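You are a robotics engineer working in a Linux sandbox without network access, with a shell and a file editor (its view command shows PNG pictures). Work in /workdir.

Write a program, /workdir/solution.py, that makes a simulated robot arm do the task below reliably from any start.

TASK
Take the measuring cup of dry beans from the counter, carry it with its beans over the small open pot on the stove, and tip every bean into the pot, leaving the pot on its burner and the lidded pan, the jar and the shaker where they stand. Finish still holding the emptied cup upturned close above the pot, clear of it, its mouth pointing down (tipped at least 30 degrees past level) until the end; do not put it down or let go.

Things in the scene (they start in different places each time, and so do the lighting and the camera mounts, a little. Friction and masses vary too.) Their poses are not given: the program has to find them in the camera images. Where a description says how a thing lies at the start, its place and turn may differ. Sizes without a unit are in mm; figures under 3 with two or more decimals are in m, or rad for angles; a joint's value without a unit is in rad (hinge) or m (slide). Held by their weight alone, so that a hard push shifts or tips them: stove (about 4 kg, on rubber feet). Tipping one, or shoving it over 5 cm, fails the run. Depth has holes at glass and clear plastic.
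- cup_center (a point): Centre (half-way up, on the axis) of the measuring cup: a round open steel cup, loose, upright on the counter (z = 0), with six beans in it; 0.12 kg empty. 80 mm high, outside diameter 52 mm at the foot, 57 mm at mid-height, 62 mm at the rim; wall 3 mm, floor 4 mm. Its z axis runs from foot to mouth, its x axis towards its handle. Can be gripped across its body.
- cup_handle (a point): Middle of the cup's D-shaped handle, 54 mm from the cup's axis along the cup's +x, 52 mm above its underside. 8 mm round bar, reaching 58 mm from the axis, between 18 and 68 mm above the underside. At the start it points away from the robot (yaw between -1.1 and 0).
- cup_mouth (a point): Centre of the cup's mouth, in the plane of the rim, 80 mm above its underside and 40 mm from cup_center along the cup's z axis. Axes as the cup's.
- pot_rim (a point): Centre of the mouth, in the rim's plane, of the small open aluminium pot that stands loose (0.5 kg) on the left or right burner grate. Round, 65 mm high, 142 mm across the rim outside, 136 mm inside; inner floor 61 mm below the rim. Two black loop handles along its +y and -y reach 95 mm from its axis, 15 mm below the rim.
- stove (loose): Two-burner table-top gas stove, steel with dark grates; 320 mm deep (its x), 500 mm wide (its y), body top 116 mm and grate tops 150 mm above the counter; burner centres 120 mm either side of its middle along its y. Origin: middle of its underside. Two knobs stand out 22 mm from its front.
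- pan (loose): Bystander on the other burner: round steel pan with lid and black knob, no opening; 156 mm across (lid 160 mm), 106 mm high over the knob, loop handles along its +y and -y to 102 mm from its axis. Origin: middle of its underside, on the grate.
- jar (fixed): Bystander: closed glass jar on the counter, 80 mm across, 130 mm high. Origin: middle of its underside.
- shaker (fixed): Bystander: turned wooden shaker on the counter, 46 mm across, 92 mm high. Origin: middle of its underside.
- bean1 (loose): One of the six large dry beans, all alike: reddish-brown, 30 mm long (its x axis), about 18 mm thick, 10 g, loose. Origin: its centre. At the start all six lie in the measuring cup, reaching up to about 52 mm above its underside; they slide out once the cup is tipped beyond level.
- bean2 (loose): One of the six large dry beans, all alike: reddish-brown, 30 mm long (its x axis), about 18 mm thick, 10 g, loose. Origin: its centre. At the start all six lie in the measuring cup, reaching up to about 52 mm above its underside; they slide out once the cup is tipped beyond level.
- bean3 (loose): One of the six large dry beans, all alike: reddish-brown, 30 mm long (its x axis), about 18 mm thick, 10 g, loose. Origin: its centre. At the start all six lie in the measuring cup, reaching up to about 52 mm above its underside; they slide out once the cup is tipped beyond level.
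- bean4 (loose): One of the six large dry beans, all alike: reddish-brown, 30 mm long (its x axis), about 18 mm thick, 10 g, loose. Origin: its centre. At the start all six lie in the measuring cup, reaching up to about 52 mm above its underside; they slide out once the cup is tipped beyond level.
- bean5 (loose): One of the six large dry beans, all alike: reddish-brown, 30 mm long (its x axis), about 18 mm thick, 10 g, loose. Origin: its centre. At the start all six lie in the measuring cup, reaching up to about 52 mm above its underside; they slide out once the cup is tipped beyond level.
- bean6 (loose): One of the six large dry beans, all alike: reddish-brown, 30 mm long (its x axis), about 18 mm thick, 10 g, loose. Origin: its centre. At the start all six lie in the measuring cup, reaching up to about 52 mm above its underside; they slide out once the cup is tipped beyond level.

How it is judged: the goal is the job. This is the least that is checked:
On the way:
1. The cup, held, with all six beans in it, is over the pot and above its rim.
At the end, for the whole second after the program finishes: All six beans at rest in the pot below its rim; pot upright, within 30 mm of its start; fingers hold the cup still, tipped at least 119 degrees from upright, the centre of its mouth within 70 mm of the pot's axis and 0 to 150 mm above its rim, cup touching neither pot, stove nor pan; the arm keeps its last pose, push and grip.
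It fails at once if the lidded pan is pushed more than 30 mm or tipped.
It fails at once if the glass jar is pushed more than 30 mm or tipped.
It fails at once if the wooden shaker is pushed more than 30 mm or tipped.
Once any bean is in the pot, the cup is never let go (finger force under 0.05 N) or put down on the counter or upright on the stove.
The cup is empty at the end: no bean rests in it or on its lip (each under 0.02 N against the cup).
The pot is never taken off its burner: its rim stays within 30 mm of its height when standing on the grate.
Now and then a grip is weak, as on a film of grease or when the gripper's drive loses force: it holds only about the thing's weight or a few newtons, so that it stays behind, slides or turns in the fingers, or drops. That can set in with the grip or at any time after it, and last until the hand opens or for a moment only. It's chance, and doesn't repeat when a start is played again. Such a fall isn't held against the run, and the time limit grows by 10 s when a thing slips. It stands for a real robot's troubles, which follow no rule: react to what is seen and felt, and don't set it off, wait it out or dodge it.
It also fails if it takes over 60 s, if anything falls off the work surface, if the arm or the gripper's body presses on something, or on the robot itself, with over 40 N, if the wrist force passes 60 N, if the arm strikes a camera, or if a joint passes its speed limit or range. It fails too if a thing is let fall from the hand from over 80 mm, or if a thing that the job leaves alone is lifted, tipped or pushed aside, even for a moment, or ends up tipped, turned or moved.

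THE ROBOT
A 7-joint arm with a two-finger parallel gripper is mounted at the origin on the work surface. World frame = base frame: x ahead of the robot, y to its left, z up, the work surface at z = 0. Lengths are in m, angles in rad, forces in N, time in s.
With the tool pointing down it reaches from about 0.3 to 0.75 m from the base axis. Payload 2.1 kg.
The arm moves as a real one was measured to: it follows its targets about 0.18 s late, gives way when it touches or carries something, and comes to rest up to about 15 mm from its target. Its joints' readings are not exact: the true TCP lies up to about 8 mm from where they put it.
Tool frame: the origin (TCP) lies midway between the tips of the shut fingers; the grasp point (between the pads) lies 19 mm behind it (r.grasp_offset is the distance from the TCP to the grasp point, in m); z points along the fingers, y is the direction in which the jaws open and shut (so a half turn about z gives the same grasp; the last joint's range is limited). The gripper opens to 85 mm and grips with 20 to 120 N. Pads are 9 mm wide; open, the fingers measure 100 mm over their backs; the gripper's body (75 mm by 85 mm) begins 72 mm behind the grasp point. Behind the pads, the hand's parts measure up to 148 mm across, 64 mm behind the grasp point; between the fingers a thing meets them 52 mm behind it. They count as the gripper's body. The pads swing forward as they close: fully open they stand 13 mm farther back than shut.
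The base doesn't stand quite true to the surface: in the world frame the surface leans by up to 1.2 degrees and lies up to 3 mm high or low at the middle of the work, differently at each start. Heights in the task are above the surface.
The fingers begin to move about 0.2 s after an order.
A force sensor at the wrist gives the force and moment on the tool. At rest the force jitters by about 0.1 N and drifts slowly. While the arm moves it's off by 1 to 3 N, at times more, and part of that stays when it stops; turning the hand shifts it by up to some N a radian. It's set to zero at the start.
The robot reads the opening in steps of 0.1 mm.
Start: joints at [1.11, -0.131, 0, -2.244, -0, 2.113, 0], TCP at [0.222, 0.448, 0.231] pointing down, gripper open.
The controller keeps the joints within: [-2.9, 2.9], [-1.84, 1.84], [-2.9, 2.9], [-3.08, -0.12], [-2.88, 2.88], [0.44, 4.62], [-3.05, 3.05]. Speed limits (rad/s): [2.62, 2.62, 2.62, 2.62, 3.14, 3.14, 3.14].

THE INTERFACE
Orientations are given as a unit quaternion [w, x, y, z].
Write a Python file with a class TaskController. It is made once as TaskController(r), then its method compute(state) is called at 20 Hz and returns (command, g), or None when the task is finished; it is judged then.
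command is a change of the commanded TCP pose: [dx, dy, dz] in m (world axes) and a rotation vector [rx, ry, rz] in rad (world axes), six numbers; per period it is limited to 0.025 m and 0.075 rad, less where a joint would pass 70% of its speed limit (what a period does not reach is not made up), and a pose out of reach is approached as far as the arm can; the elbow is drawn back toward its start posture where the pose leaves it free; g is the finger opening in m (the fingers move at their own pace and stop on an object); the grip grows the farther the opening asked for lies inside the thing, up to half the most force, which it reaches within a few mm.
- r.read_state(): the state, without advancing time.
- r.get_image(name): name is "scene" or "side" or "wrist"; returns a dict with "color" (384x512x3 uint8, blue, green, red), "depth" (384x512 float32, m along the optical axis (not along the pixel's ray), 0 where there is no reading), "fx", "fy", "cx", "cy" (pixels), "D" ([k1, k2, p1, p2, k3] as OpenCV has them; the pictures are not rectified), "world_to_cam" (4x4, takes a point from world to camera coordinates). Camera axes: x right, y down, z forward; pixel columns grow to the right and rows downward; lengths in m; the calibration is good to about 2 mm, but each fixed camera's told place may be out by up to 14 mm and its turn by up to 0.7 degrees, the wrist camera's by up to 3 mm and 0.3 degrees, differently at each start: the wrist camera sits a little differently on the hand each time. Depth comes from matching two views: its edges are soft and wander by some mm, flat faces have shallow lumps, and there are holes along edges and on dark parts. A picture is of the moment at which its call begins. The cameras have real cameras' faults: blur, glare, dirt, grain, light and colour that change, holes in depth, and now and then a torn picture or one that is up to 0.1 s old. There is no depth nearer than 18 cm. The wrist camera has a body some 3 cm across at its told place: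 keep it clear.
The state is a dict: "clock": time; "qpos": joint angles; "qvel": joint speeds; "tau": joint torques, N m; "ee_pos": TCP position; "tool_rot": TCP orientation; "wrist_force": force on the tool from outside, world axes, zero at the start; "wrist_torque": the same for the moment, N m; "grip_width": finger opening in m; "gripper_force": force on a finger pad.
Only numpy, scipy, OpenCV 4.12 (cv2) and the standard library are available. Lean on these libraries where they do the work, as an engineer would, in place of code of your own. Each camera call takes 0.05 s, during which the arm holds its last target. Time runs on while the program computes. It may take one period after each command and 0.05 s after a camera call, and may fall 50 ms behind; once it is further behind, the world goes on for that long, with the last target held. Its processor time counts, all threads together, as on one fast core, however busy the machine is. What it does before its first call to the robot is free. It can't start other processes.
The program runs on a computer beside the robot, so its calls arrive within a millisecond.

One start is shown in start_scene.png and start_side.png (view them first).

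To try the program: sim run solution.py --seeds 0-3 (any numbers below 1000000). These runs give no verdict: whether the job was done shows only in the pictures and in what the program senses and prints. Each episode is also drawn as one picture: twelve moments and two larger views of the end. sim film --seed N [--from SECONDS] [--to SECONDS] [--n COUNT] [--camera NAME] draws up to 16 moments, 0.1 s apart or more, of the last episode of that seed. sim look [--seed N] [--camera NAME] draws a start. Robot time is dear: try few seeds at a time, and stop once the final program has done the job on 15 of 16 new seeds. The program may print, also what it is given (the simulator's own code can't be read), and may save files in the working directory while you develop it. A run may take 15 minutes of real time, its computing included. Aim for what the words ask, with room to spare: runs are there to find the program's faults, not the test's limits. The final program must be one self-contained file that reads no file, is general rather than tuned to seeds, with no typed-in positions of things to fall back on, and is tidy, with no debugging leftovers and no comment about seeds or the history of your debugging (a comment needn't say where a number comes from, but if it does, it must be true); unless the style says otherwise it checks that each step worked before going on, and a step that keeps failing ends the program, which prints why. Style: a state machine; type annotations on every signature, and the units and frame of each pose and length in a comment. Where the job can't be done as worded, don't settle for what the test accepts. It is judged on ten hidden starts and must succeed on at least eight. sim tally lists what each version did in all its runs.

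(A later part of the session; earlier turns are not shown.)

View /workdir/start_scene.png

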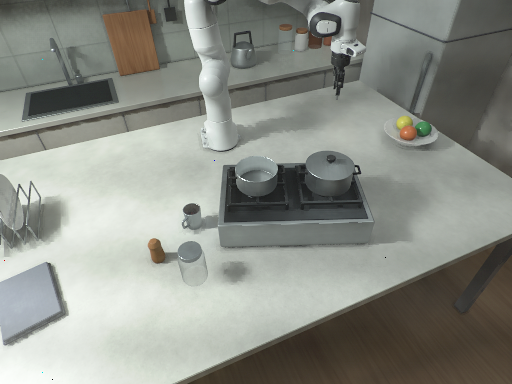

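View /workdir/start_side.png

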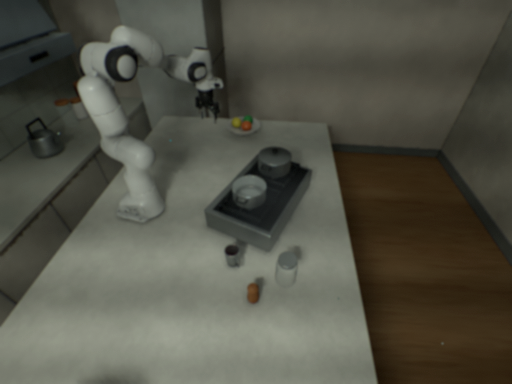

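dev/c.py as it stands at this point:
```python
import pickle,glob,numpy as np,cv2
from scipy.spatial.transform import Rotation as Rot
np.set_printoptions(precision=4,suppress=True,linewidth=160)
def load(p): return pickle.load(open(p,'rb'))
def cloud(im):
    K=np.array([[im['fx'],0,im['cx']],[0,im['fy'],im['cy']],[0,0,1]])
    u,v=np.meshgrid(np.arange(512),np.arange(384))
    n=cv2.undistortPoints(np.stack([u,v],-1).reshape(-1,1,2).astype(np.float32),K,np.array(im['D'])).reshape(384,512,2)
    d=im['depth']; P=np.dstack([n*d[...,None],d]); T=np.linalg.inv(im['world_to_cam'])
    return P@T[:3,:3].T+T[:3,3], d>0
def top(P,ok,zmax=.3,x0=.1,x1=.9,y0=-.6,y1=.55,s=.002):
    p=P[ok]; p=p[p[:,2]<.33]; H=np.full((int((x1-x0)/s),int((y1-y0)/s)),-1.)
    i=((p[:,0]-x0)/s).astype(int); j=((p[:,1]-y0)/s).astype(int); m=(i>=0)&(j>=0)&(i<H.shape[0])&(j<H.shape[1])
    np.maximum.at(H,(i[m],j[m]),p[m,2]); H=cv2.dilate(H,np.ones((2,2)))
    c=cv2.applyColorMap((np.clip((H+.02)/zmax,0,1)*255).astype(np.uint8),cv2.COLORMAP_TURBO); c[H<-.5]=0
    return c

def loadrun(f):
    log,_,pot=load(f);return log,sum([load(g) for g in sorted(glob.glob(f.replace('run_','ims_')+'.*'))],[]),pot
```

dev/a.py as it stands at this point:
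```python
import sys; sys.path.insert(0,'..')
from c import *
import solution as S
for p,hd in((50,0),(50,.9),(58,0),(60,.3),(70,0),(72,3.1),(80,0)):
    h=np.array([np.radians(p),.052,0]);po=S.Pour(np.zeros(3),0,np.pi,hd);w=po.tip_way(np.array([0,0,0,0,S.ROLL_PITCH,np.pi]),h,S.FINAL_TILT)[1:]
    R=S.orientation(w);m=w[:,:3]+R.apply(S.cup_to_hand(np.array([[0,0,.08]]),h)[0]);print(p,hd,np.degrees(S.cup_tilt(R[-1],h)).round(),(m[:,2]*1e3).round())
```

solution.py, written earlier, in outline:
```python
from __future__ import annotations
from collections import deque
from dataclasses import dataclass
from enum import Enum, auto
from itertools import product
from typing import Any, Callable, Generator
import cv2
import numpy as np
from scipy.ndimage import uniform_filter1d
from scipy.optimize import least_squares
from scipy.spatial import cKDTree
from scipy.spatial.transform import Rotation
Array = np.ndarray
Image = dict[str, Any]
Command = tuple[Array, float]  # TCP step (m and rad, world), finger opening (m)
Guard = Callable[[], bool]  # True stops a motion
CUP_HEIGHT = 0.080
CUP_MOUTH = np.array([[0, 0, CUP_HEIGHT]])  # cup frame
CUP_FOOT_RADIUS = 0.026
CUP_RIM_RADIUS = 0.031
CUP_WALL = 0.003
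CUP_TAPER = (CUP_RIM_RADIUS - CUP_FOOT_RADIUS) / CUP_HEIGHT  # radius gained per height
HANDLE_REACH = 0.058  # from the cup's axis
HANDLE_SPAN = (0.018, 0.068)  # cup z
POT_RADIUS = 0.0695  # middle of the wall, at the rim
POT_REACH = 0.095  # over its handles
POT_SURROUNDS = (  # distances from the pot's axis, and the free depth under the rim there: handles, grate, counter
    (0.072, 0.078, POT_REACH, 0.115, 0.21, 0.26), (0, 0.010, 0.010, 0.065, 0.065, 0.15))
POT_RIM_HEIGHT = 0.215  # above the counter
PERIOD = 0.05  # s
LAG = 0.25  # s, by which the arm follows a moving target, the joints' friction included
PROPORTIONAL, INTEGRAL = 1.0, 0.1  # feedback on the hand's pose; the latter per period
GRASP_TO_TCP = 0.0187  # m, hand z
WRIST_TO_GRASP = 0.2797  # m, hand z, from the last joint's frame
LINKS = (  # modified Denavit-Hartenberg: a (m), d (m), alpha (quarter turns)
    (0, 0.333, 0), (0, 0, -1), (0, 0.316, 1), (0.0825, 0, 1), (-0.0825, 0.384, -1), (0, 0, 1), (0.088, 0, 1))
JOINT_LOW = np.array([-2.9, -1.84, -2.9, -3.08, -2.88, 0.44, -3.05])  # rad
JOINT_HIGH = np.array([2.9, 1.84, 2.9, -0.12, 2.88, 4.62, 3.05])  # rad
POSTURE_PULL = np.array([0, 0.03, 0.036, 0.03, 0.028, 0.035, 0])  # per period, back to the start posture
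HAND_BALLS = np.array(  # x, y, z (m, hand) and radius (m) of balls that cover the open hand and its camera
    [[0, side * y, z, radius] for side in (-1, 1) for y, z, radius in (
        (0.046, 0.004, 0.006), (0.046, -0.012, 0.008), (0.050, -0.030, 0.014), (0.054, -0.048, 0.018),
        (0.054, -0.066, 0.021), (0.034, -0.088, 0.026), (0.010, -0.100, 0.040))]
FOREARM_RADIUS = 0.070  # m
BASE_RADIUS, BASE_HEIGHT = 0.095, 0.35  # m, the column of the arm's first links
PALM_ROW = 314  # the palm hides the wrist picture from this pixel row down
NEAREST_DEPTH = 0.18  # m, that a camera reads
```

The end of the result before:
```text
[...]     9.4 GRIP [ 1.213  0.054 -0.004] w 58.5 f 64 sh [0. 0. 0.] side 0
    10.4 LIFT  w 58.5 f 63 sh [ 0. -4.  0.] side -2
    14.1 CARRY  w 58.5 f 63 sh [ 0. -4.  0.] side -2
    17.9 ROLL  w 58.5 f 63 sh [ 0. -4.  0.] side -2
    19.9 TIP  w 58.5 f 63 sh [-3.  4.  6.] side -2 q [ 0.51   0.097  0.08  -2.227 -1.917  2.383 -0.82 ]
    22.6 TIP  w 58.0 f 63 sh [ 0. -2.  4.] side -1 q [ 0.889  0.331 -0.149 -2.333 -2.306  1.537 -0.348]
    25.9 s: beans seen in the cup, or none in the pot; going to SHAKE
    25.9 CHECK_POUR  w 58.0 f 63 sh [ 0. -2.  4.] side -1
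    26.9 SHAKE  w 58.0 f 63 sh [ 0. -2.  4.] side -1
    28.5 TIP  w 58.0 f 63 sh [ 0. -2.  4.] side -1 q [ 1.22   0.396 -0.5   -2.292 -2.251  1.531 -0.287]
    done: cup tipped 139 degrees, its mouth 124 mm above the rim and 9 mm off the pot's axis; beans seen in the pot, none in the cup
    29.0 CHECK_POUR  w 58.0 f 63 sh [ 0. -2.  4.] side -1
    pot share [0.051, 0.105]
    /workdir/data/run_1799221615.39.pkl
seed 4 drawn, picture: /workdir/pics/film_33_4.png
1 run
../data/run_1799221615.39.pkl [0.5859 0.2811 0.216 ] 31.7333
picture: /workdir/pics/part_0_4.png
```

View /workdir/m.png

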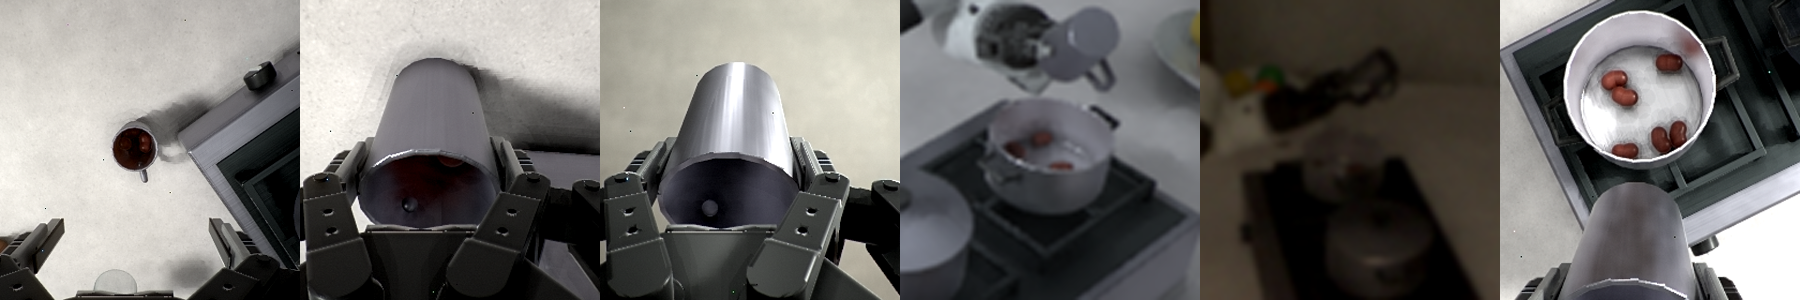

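```bash
cd /workdir; sim run solution.py --seeds 100-107; sim film --seed 100 --from 24 --n 1 --camera scene;  python3 -c "
import cv2,glob
for f in glob.glob('pics/part*'): print(f,cv2.imread(f).shape)"
```

```text
seed 100: ran (25.4 s, 0.15 s of it while the program computed)
  peaks (forces smoothed over 0.04 s; joint_speed as a share of its limit): {'wrist_N': 5.72, 'joint_speed': 0.62}
  printed:
    done: cup tipped 135 degrees, its mouth 51 mm above the rim and 9 mm off the pot's axis; beans seen in the pot, none in the cup
seed 101: ran (28.87 s, 0.17 s of it while the program computed)
  peaks (forces smoothed over 0.04 s; joint_speed as a share of its limit): {'wrist_N': 6.05, 'joint_speed': 0.65}
  printed:
    done: cup tipped 132 degrees, its mouth 54 mm above the rim and 7 mm off the pot's axis; beans seen in the pot, none in the cup
seed 102: ran (27.83 s, 0.23 s of it while the program computed)
  peaks (forces smoothed over 0.04 s; joint_speed as a share of its limit): {'wrist_N': 5.44, 'joint_speed': 0.65}
  printed:
    done: cup tipped 135 degrees, its mouth 65 mm above the rim and 9 mm off the pot's axis; beans seen in the pot, none in the cup
seed 103: ran (26.86 s, 0.21 s of it while the program computed)
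  peaks (forces smoothed over 0.04 s; joint_speed as a share of its limit): {'wrist_N': 7.93, 'joint_speed': 0.53}
  printed:
    done: cup tipped 129 degrees, its mouth 126 mm above the rim and 10 mm off the pot's axis; beans seen in the pot, none in the cup
seed 104: ran (24.26 s, 0.16 s of it while the program computed)
  peaks (forces smoothed over 0.04 s; joint_speed as a share of its limit): {'wrist_N': 7.61, 'joint_speed': 0.66}
  printed:
    done: cup tipped 135 degrees, its mouth 52 mm above the rim and 10 mm off the pot's axis; beans seen in the pot, none in the cup
seed 105: ran (27.82 s, 0.17 s of it while the program computed)
  peaks (forces smoothed over 0.04 s; joint_speed as a share of its limit): {'wrist_N': 6.11, 'joint_speed': 0.65}
  printed:
    done: cup tipped 135 degrees, its mouth 62 mm above the rim and 9 mm off the pot's axis; beans seen in the pot, none in the cup
seed 106: ran (25.83 s, 0.18 s of it while the program computed)
  peaks (forces smoothed over 0.04 s; joint_speed as a share of its limit): {'wrist_N': 6.1, 'joint_speed': 0.68}
  printed:
    done: cup tipped 132 degrees, its mouth 51 mm above the rim and 8 mm off the pot's axis; beans seen in the pot, none in the cup
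seed 107: ran (24.72 s, 0.17 s of it while the program computed)
  peaks (forces smoothed over 0.04 s; joint_speed as a share of its limit): {'wrist_N': 9.74, 'joint_speed': 0.56}
  printed:
    done: cup tipped 135 degrees, its mouth 46 mm above the rim and 12 mm off the pot's axis; beans seen in the pot, none in the cup
seed 100 drawn, picture: /workdir/pics/film_41_100.png
seed 101 drawn, picture: /workdir/pics/film_41_101.png
seed 102 drawn, picture: /workdir/pics/film_41_102.png
seed 103 drawn, picture: /workdir/pics/film_41_103.png
seed 104 drawn, picture: /workdir/pics/film_41_104.png
seed 105 drawn, picture: /workdir/pics/film_41_105.png
seed 106 drawn, picture: /workdir/pics/film_41_106.png
seed 107 drawn, picture: /workdir/pics/film_41_107.png
8 run
picture: /workdir/pics/part_1_100.png
pics/part_0_4.png (450, 1200, 3)
pics/part_1_100.png (450, 1200, 3)
```

View /workdir/pics/film_41_103.png

View /workdir/pics/part_1_100.png

```bash
cd /workdir; sim film --seed 103 --from 8 --to 26 --n 16 --camera wrist
```

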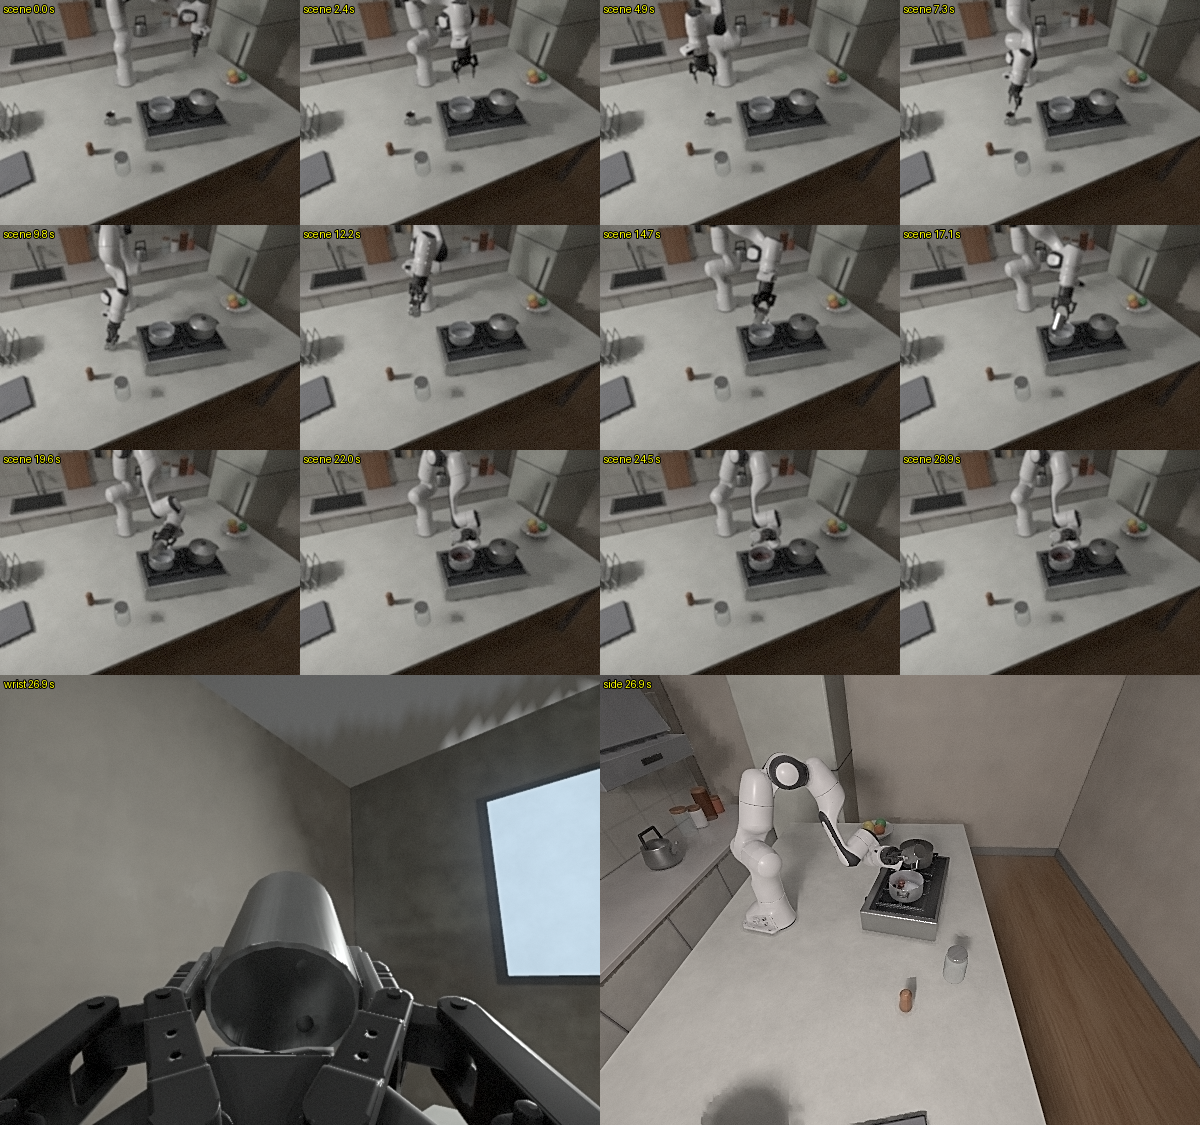

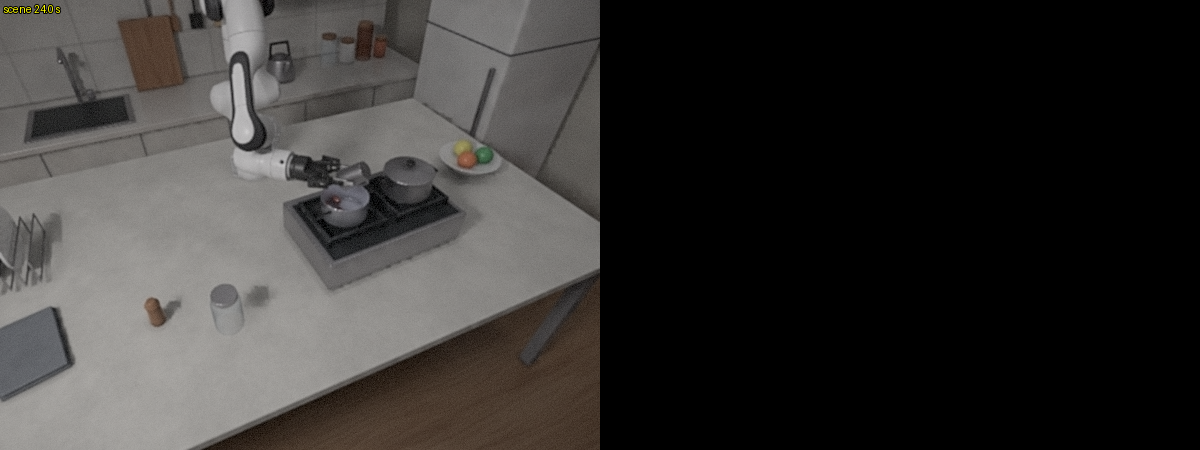

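```text
picture: /workdir/pics/part_2_103.png
```

```bash
cd /workdir; sim run solution.py --seeds 108-115 | tee out.txt | grep -v drawn; for s in $(seq 100 115); do sim film --seed $s --from 59 --n 1 --camera scene; done; ls pics | grep part
```

```text
seed 108: ran (26.56 s, 0.21 s of it while the program computed)
  peaks (forces smoothed over 0.04 s; joint_speed as a share of its limit): {'wrist_N': 5.19, 'joint_speed': 0.68}
  printed:
    done: cup tipped 138 degrees, its mouth 52 mm above the rim and 20 mm off the pot's axis; beans seen in the pot, none in the cup
seed 109: ran (26.69 s, 0.09 s of it while the program computed)
  peaks (forces smoothed over 0.04 s; joint_speed as a share of its limit): {'wrist_N': 6.7, 'joint_speed': 0.62}
  printed:
    done: cup tipped 135 degrees, its mouth 54 mm above the rim and 9 mm off the pot's axis; beans seen in the pot, none in the cup
seed 110: ran (27.32 s, 0.23 s of it while the program computed)
  peaks (forces smoothed over 0.04 s; joint_speed as a share of its limit): {'wrist_N': 7.32, 'joint_speed': 0.62}
  printed:
    done: cup tipped 135 degrees, its mouth 60 mm above the rim and 10 mm off the pot's axis; beans seen in the pot, none in the cup
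seed 111: ran (26.59 s, 0.14 s of it while the program computed)
  peaks (forces smoothed over 0.04 s; joint_speed as a share of its limit): {'wrist_N': 5.65, 'joint_speed': 0.63}
  printed:
    done: cup tipped 132 degrees, its mouth 56 mm above the rim and 7 mm off the pot's axis; beans seen in the pot, none in the cup
seed 112: ran (26.57 s, 0.17 s of it while the program computed)
  peaks (forces smoothed over 0.04 s; joint_speed as a share of its limit): {'wrist_N': 6.57, 'joint_speed': 0.65}
  printed:
    done: cup tipped 135 degrees, its mouth 54 mm above the rim and 14 mm off the pot's axis; beans seen in the pot, none in the cup
seed 113: ran (26.71 s, 0.16 s of it while the program computed)
  peaks (forces smoothed over 0.04 s; joint_speed as a share of its limit): {'wrist_N': 11.15, 'joint_speed': 0.61}
  printed:
    done: cup tipped 135 degrees, its mouth 48 mm above the rim and 9 mm off the pot's axis; beans seen in the pot, none in the cup
seed 114: ran (28.55 s, 0.15 s of it while the program computed)
  peaks (forces smoothed over 0.04 s; joint_speed as a share of its limit): {'wrist_N': 6.49, 'joint_speed': 0.68}
  printed:
    done: cup tipped 135 degrees, its mouth 69 mm above the rim and 10 mm off the pot's axis; beans seen in the pot, none in the cup
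seed 115: ran (27.02 s, 0.12 s of it while the program computed)
  peaks (forces smoothed over 0.04 s; joint_speed as a share of its limit): {'wrist_N': 5.77, 'joint_speed': 0.67}
  printed:
    done: cup tipped 135 degrees, its mouth 51 mm above the rim and 16 mm off the pot's axis; beans seen in the pot, none in the cup
8 run
picture: /workdir/pics/part_3_100.png
picture: /workdir/pics/part_4_101.png
picture: /workdir/pics/part_5_102.png
picture: /workdir/pics/part_6_103.png
picture: /workdir/pics/part_7_104.png
picture: /workdir/pics/part_8_105.png
picture: /workdir/pics/part_9_106.png
picture: /workdir/pics/part_10_107.png
picture: /workdir/pics/part_11_108.png
picture: /workdir/pics/part_12_109.png
picture: /workdir/pics/part_13_110.png
picture: /workdir/pics/part_14_111.png
picture: /workdir/pics/part_15_112.png
picture: /workdir/pics/part_16_113.png
picture: /workdir/pics/part_17_114.png
picture: /workdir/pics/part_18_115.png
part_0_4.png
part_10_107.png
part_11_108.png
part_12_109.png
part_13_110.png
part_14_111.png
part_15_112.png
part_16_113.png
part_17_114.png
part_18_115.png
part_1_100.png
part_2_103.png
part_3_100.png
part_4_101.png
part_5_102.png
part_6_103.png
part_7_104.png
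part_8_105.png
part_9_106.png
```

```bash
cd /workdir; python3 - <<'E'
import cv2,glob,numpy as np
T=[]
for k,s in enumerate(range(100,116)):
    a=cv2.imread(f'pics/part_{k+3}_{s}.png')[110:310,250:500];f=cv2.imread(glob.glob(f'pics/film_*_{s}.png')[0])
    b=f[675+125:675+285,600+230:600+390];w=f[675+180:675+420,170:410]
    t=np.hstack([cv2.resize(a,(500,400),interpolation=cv2.INTER_CUBIC),np.vstack([cv2.resize(b,(250,250),interpolation=cv2.INTER_CUBIC),cv2.resize(w,(250,150))])]);t=(255*(t/255.)**.75).astype(np.uint8)
    cv2.putText(t,str(s),(4,20),0,.7,(0,255,255),2);T.append(t)
for n in(0,1): cv2.imwrite(f'e{n}.png',np.vstack([np.hstack(T[n*8+i:n*8+i+2]) for i in range(0,8,2)]))
E
sim film --seed 113 --from 8 --to 24 --n 16 --camera wrist; sim tally
```

View /workdir/e0.png

View /workdir/e1.png

View /workdir/pics/part_19_113.png

```text
picture: /workdir/pics/part_19_113.png
version 1, dev/grab.py: 12 runs, on seeds 0-11; peak wrist force 0 N, highest fall 0 mm, largest shift of a thing to be left alone 0 mm
version 2, dev/scout.py: 1 runs, on seeds 0; peak wrist force 8 N, highest fall 41 mm, largest shift of a thing to be left alone 14 mm
version 3, dev/d.py: 3 runs, on seeds 2-4; peak wrist force 6 N, highest fall 60 mm, largest shift of a thing to be left alone 0 mm
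version 4, dev/d.py: 3 runs, on seeds 1-3; peak wrist force 6 N, highest fall 88 mm, largest shift of a thing to be left alone 0 mm
version 5, dev/d.py: 1 runs, on seeds 6; peak wrist force 12 N, highest fall 66 mm, largest shift of a thing to be left alone 0 mm
version 6, dev/d.py: 6 runs, on seeds 7-12; peak wrist force 8 N, highest fall 80 mm, largest shift of a thing to be left alone 0 mm
version 7, dev/d.py: 6 runs, on seeds 10-15; peak wrist force 8 N, highest fall 88 mm, largest shift of a thing to be left alone 0 mm
version 8, dev/d.py: 1 runs, on seeds 4; peak wrist force 6 N, highest fall 68 mm, largest shift of a thing to be left alone 0 mm
version 9, solution.py as it stands: 16 runs, on seeds 100-115; peak wrist force 11 N, highest fall 93 mm, largest shift of a thing to be left alone 0 mm
```

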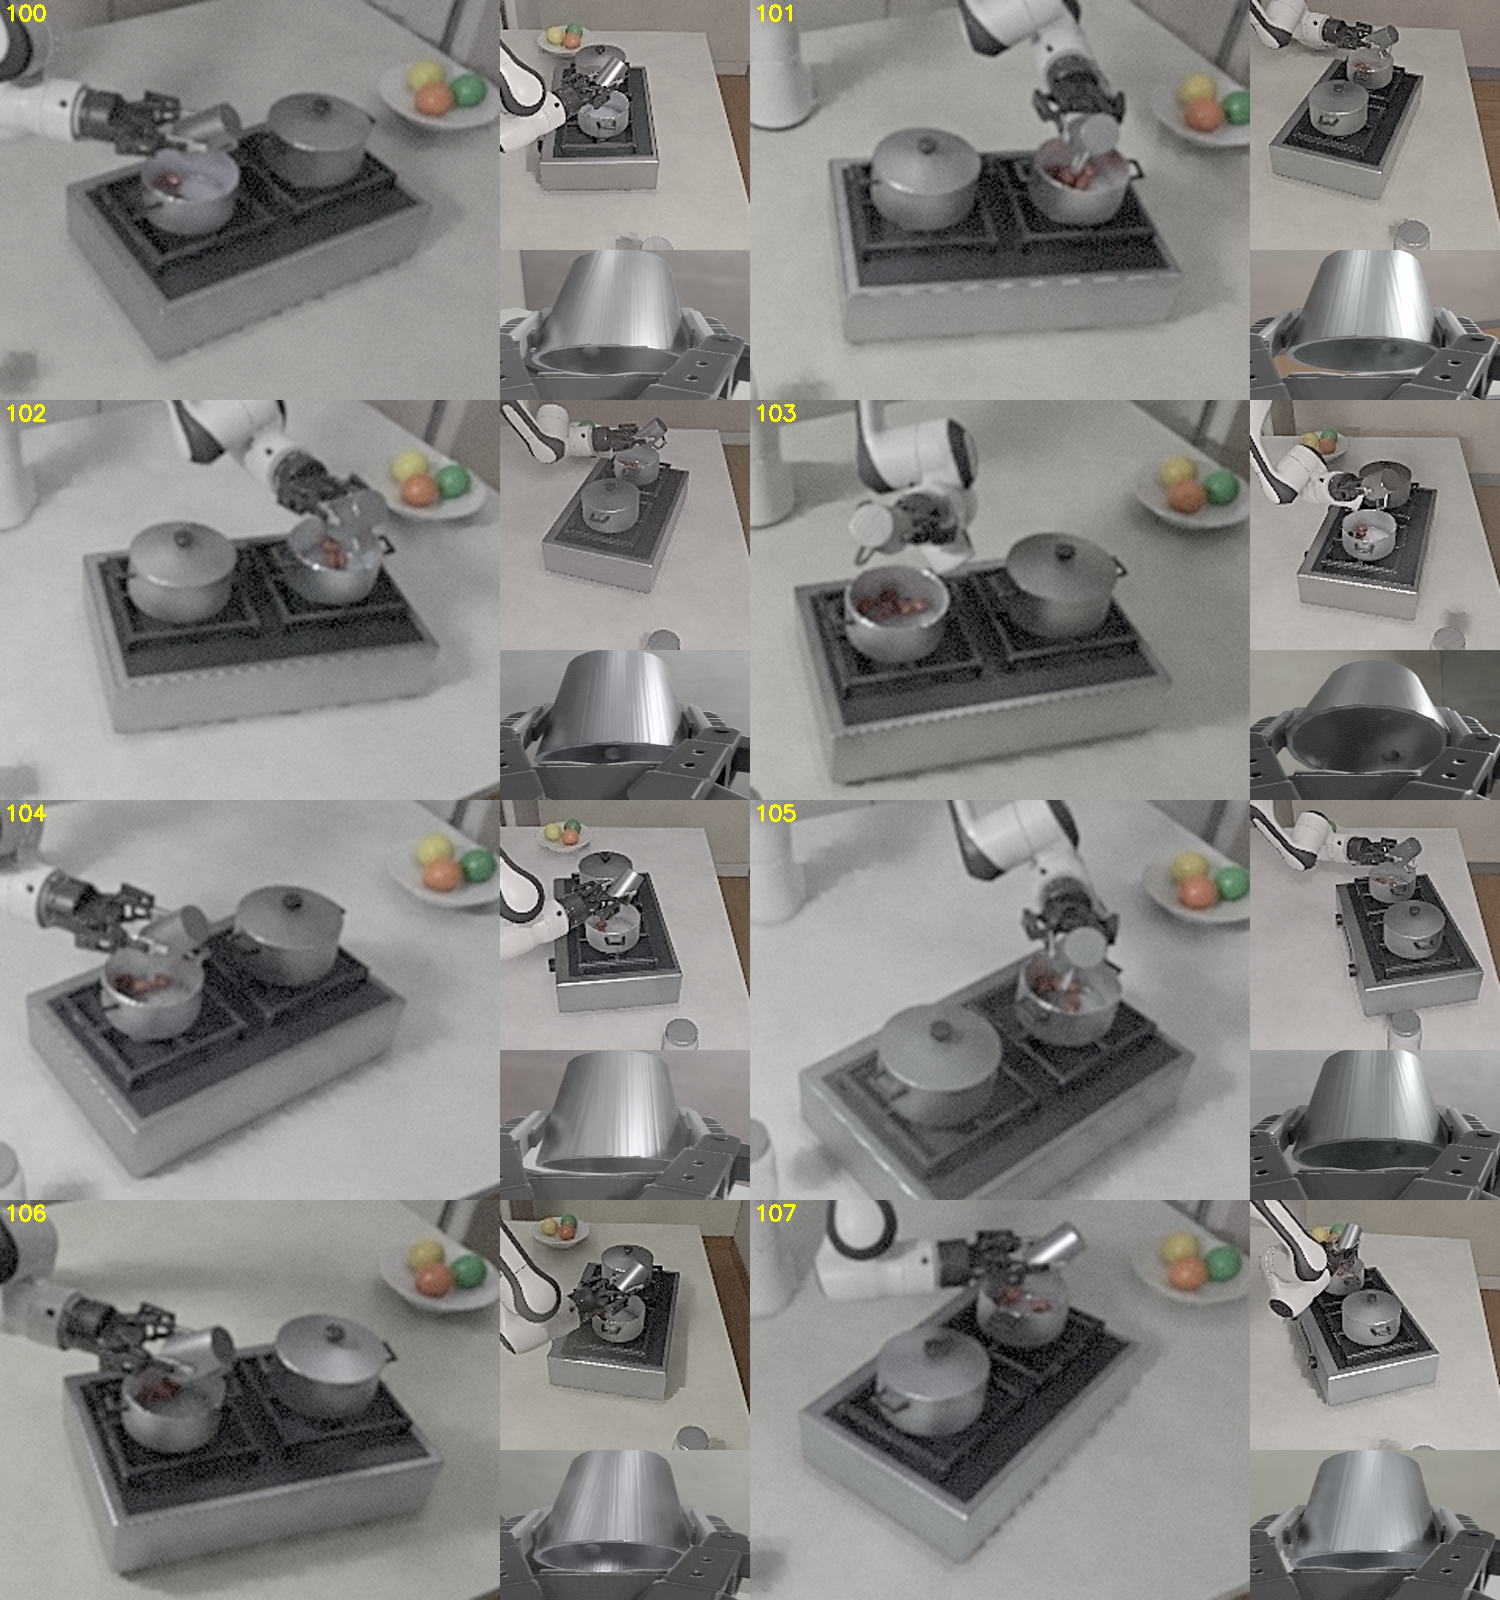

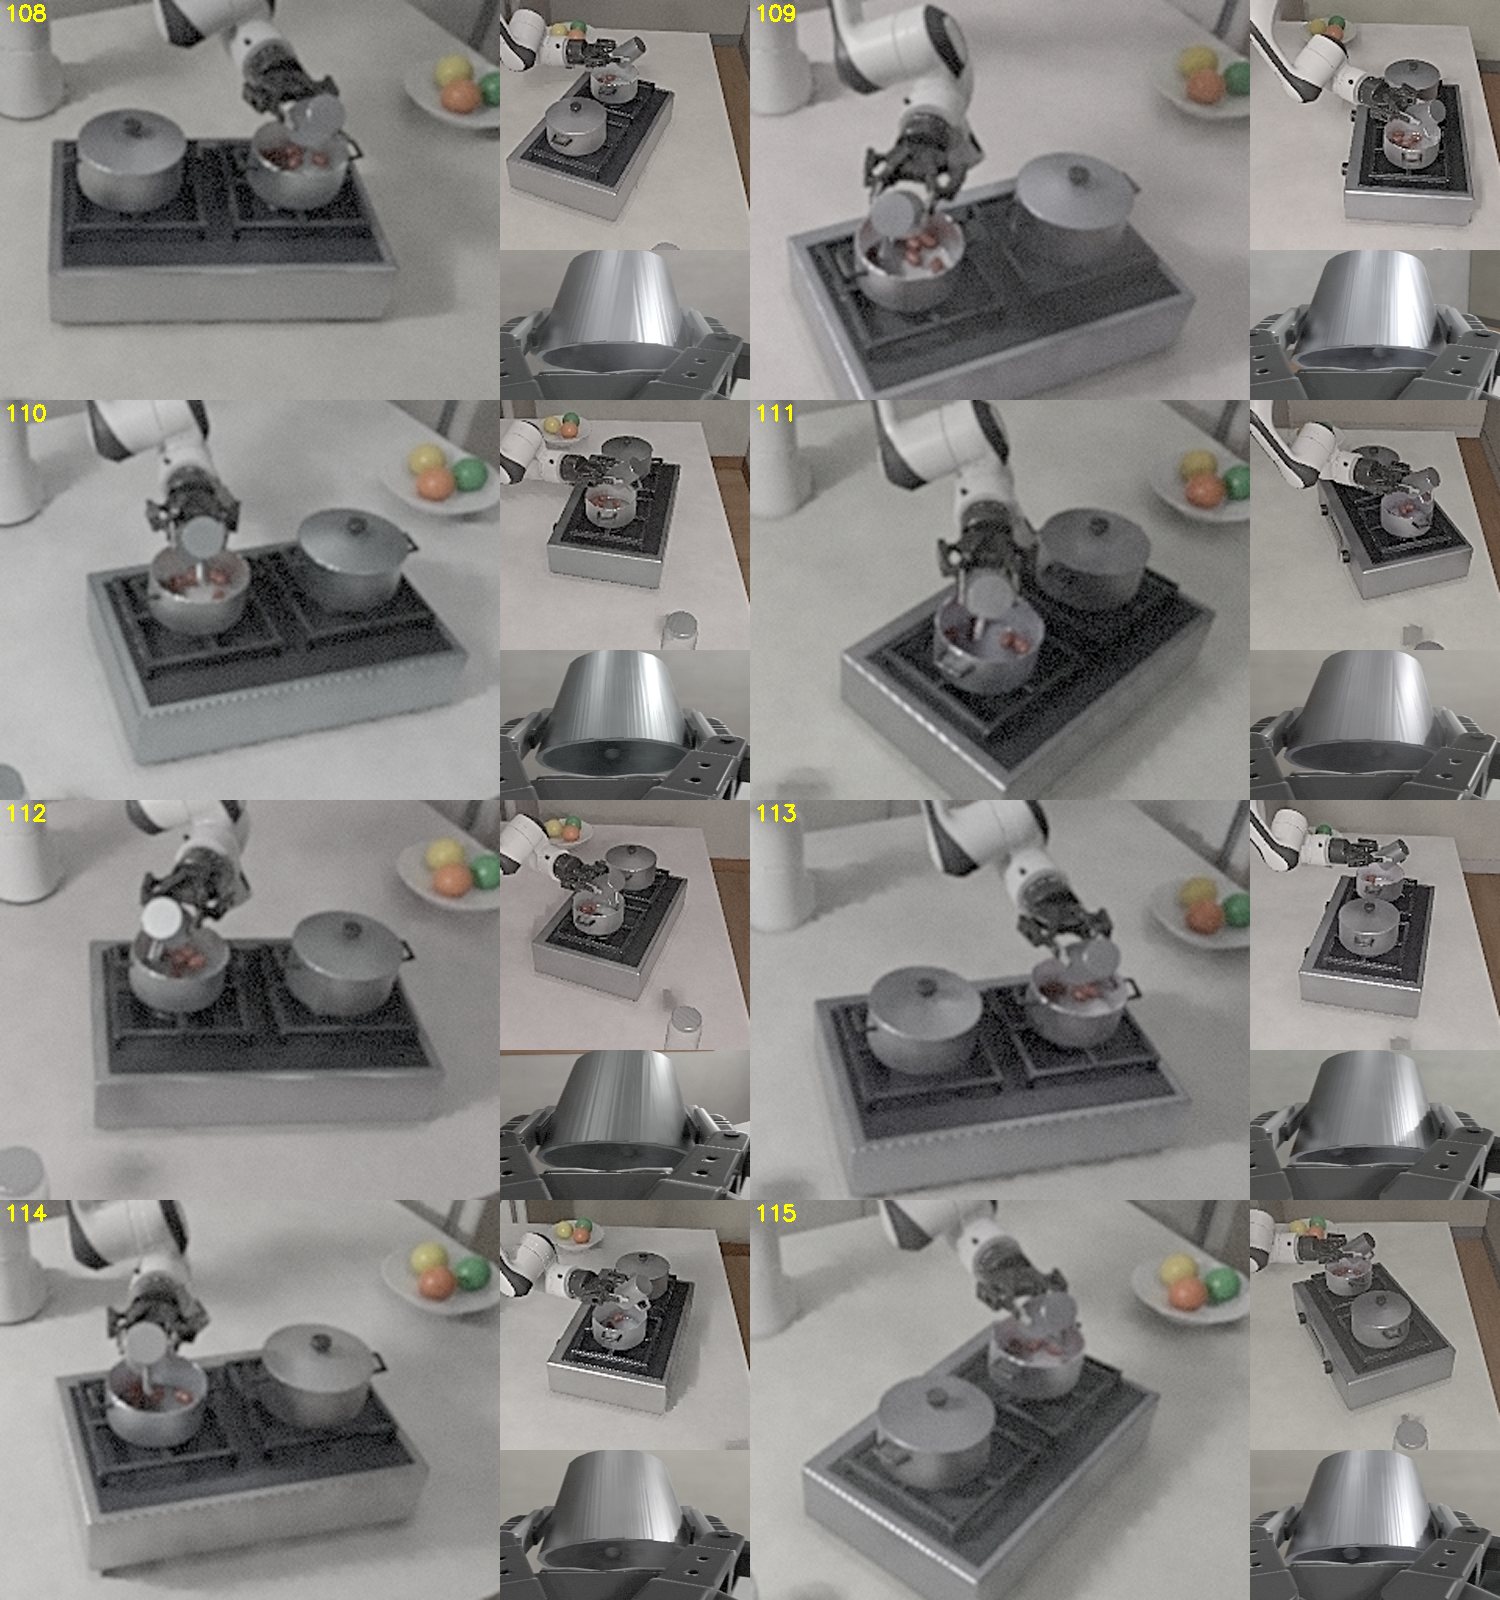

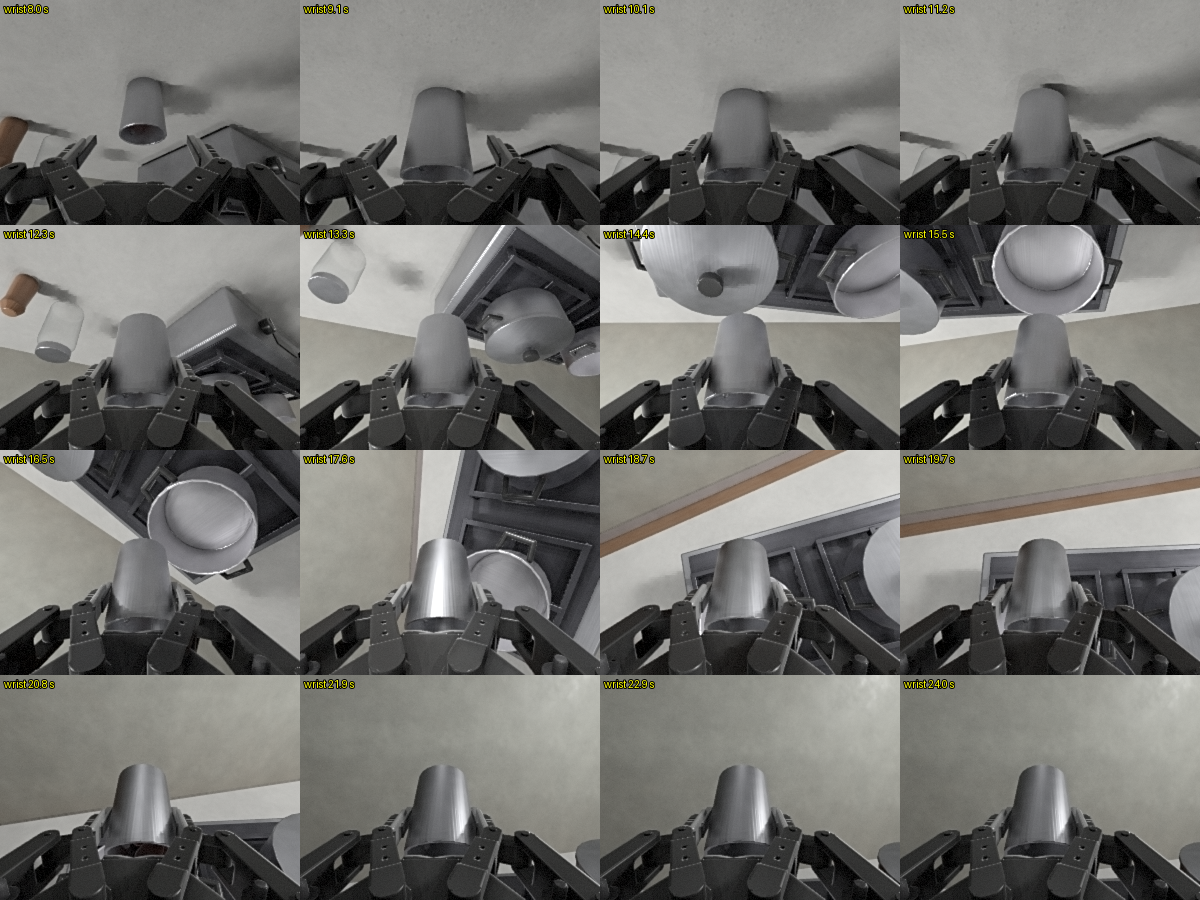

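```bash
cd /workdir/dev; cp ../solution.py v9.py; cat > a.py <<'E'
import sys; sys.path.insert(0,'..')
from c import *
import solution as S
for f in sorted(glob.glob('../data/run_*'))+sorted(glob.glob('../data/old/run_*'))[2:]:
    log,ims,pot=loadrun(f);o=[]
    I=[i for i in ims if i[0]=='wrist' and i[1] in('CARRY','ROLL','TIP')];k=max(j for j,i in enumerate(I) if i[1]=='ROLL')
    for j in(k-9,k,k+1,k+2):
        p=S.depth_points(I[j][3]);r=S.fit_pot(p,pot)
        n=0 if r is None else ((abs(np.hypot(*(p[:,:2]-r[:2]).T)-.0695)<.005)&(p[:,2]>r[2]-.01)).sum()
        o.append(None if r is None else (*((r-pot)*1e3).round().astype(int).tolist(),int(n)))
    print(pot.round(2),round(float(I[k][2]['qpos'][4]),1),o)
E
python3 a.py
```

```text
[ 0.5  -0.07  0.21] 0.6 [(-3, 3, 0, 2662), None, None, None]
[0.51 0.41 0.22] -0.6 [(-2, 4, 0, 2404), (-5, -20, -8, 449), (55, -142, 26, 2160), (57, -142, 26, 2063)]
[0.58 0.28 0.22] -0.6 [(1, 4, 2, 2626), (2, 1, 1, 294), (2, -21, -8, 494), (3, -21, -8, 440)]
[0.61 0.32 0.22] -0.5 [(-2, 2, 1, 2640), (-5, -15, -11, 464), (-14, -21, -11, 291), (-13, -21, -11, 236)]
[ 0.56 -0.02  0.22] 0.5 [(0, 2, -1, 2604), None, None, None]
[0.6  0.03 0.22] -0.5 [(0, 3, 1, 2159), (32, -152, -10, 358), (35, -152, -10, 368), (35, -152, -10, 259)]
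[0.59 0.28 0.22] -0.5 [(1, 1, 0, 1792), None, None, (-27, 32, 59, 673)]
[0.65 0.24 0.22] -0.5 [(-2, 3, 1, 2623), None, None, None]
[0.63 0.33 0.22] -0.5 [(0, 2, 2, 2927), None, None, None]
[0.61 0.27 0.22] -0.6 [(-1, 4, 1, 2916), (6, -17, -9, 451), (54, -147, 46, 579), (58, -147, 46, 511)]
[ 0.62 -0.04  0.22] -0.5 [(-1, 6, 1, 2522), (-7, -18, -10, 485), (-30, -154, -10, 334), (-25, -154, -10, 359)]
[0.58 0.11 0.22] -0.5 [(-1, 5, 1, 2524), (1, 2, 1, 288), (60, -146, -9, 429), (9, -19, -9, 495)]
[0.53 0.1  0.22] -0.6 [(-2, 4, 3, 2728), (3, -16, -8, 391), (-3, -17, -8, 379), (0, -17, -9, 369)]
[0.66 0.27 0.22] -0.5 [(-2, 3, 0, 2952), (8, -15, -10, 484), (5, -16, -10, 502), (4, -17, -10, 445)]
[0.61 0.32 0.22] -0.5 [(-2, 2, 1, 2653), (-5, -16, -11, 486), (-7, -17, -11, 295), (-5, -17, -11, 212)]
[ 0.5  -0.07  0.21] 0.6 [(-3, 2, -1, 2779), None, None, None]
[0.51 0.41 0.22] -0.6 [(-2, 4, 0, 2597), (55, -142, 26, 2239), (61, -141, 26, 2180), (61, -140, 26, 2136)]
```

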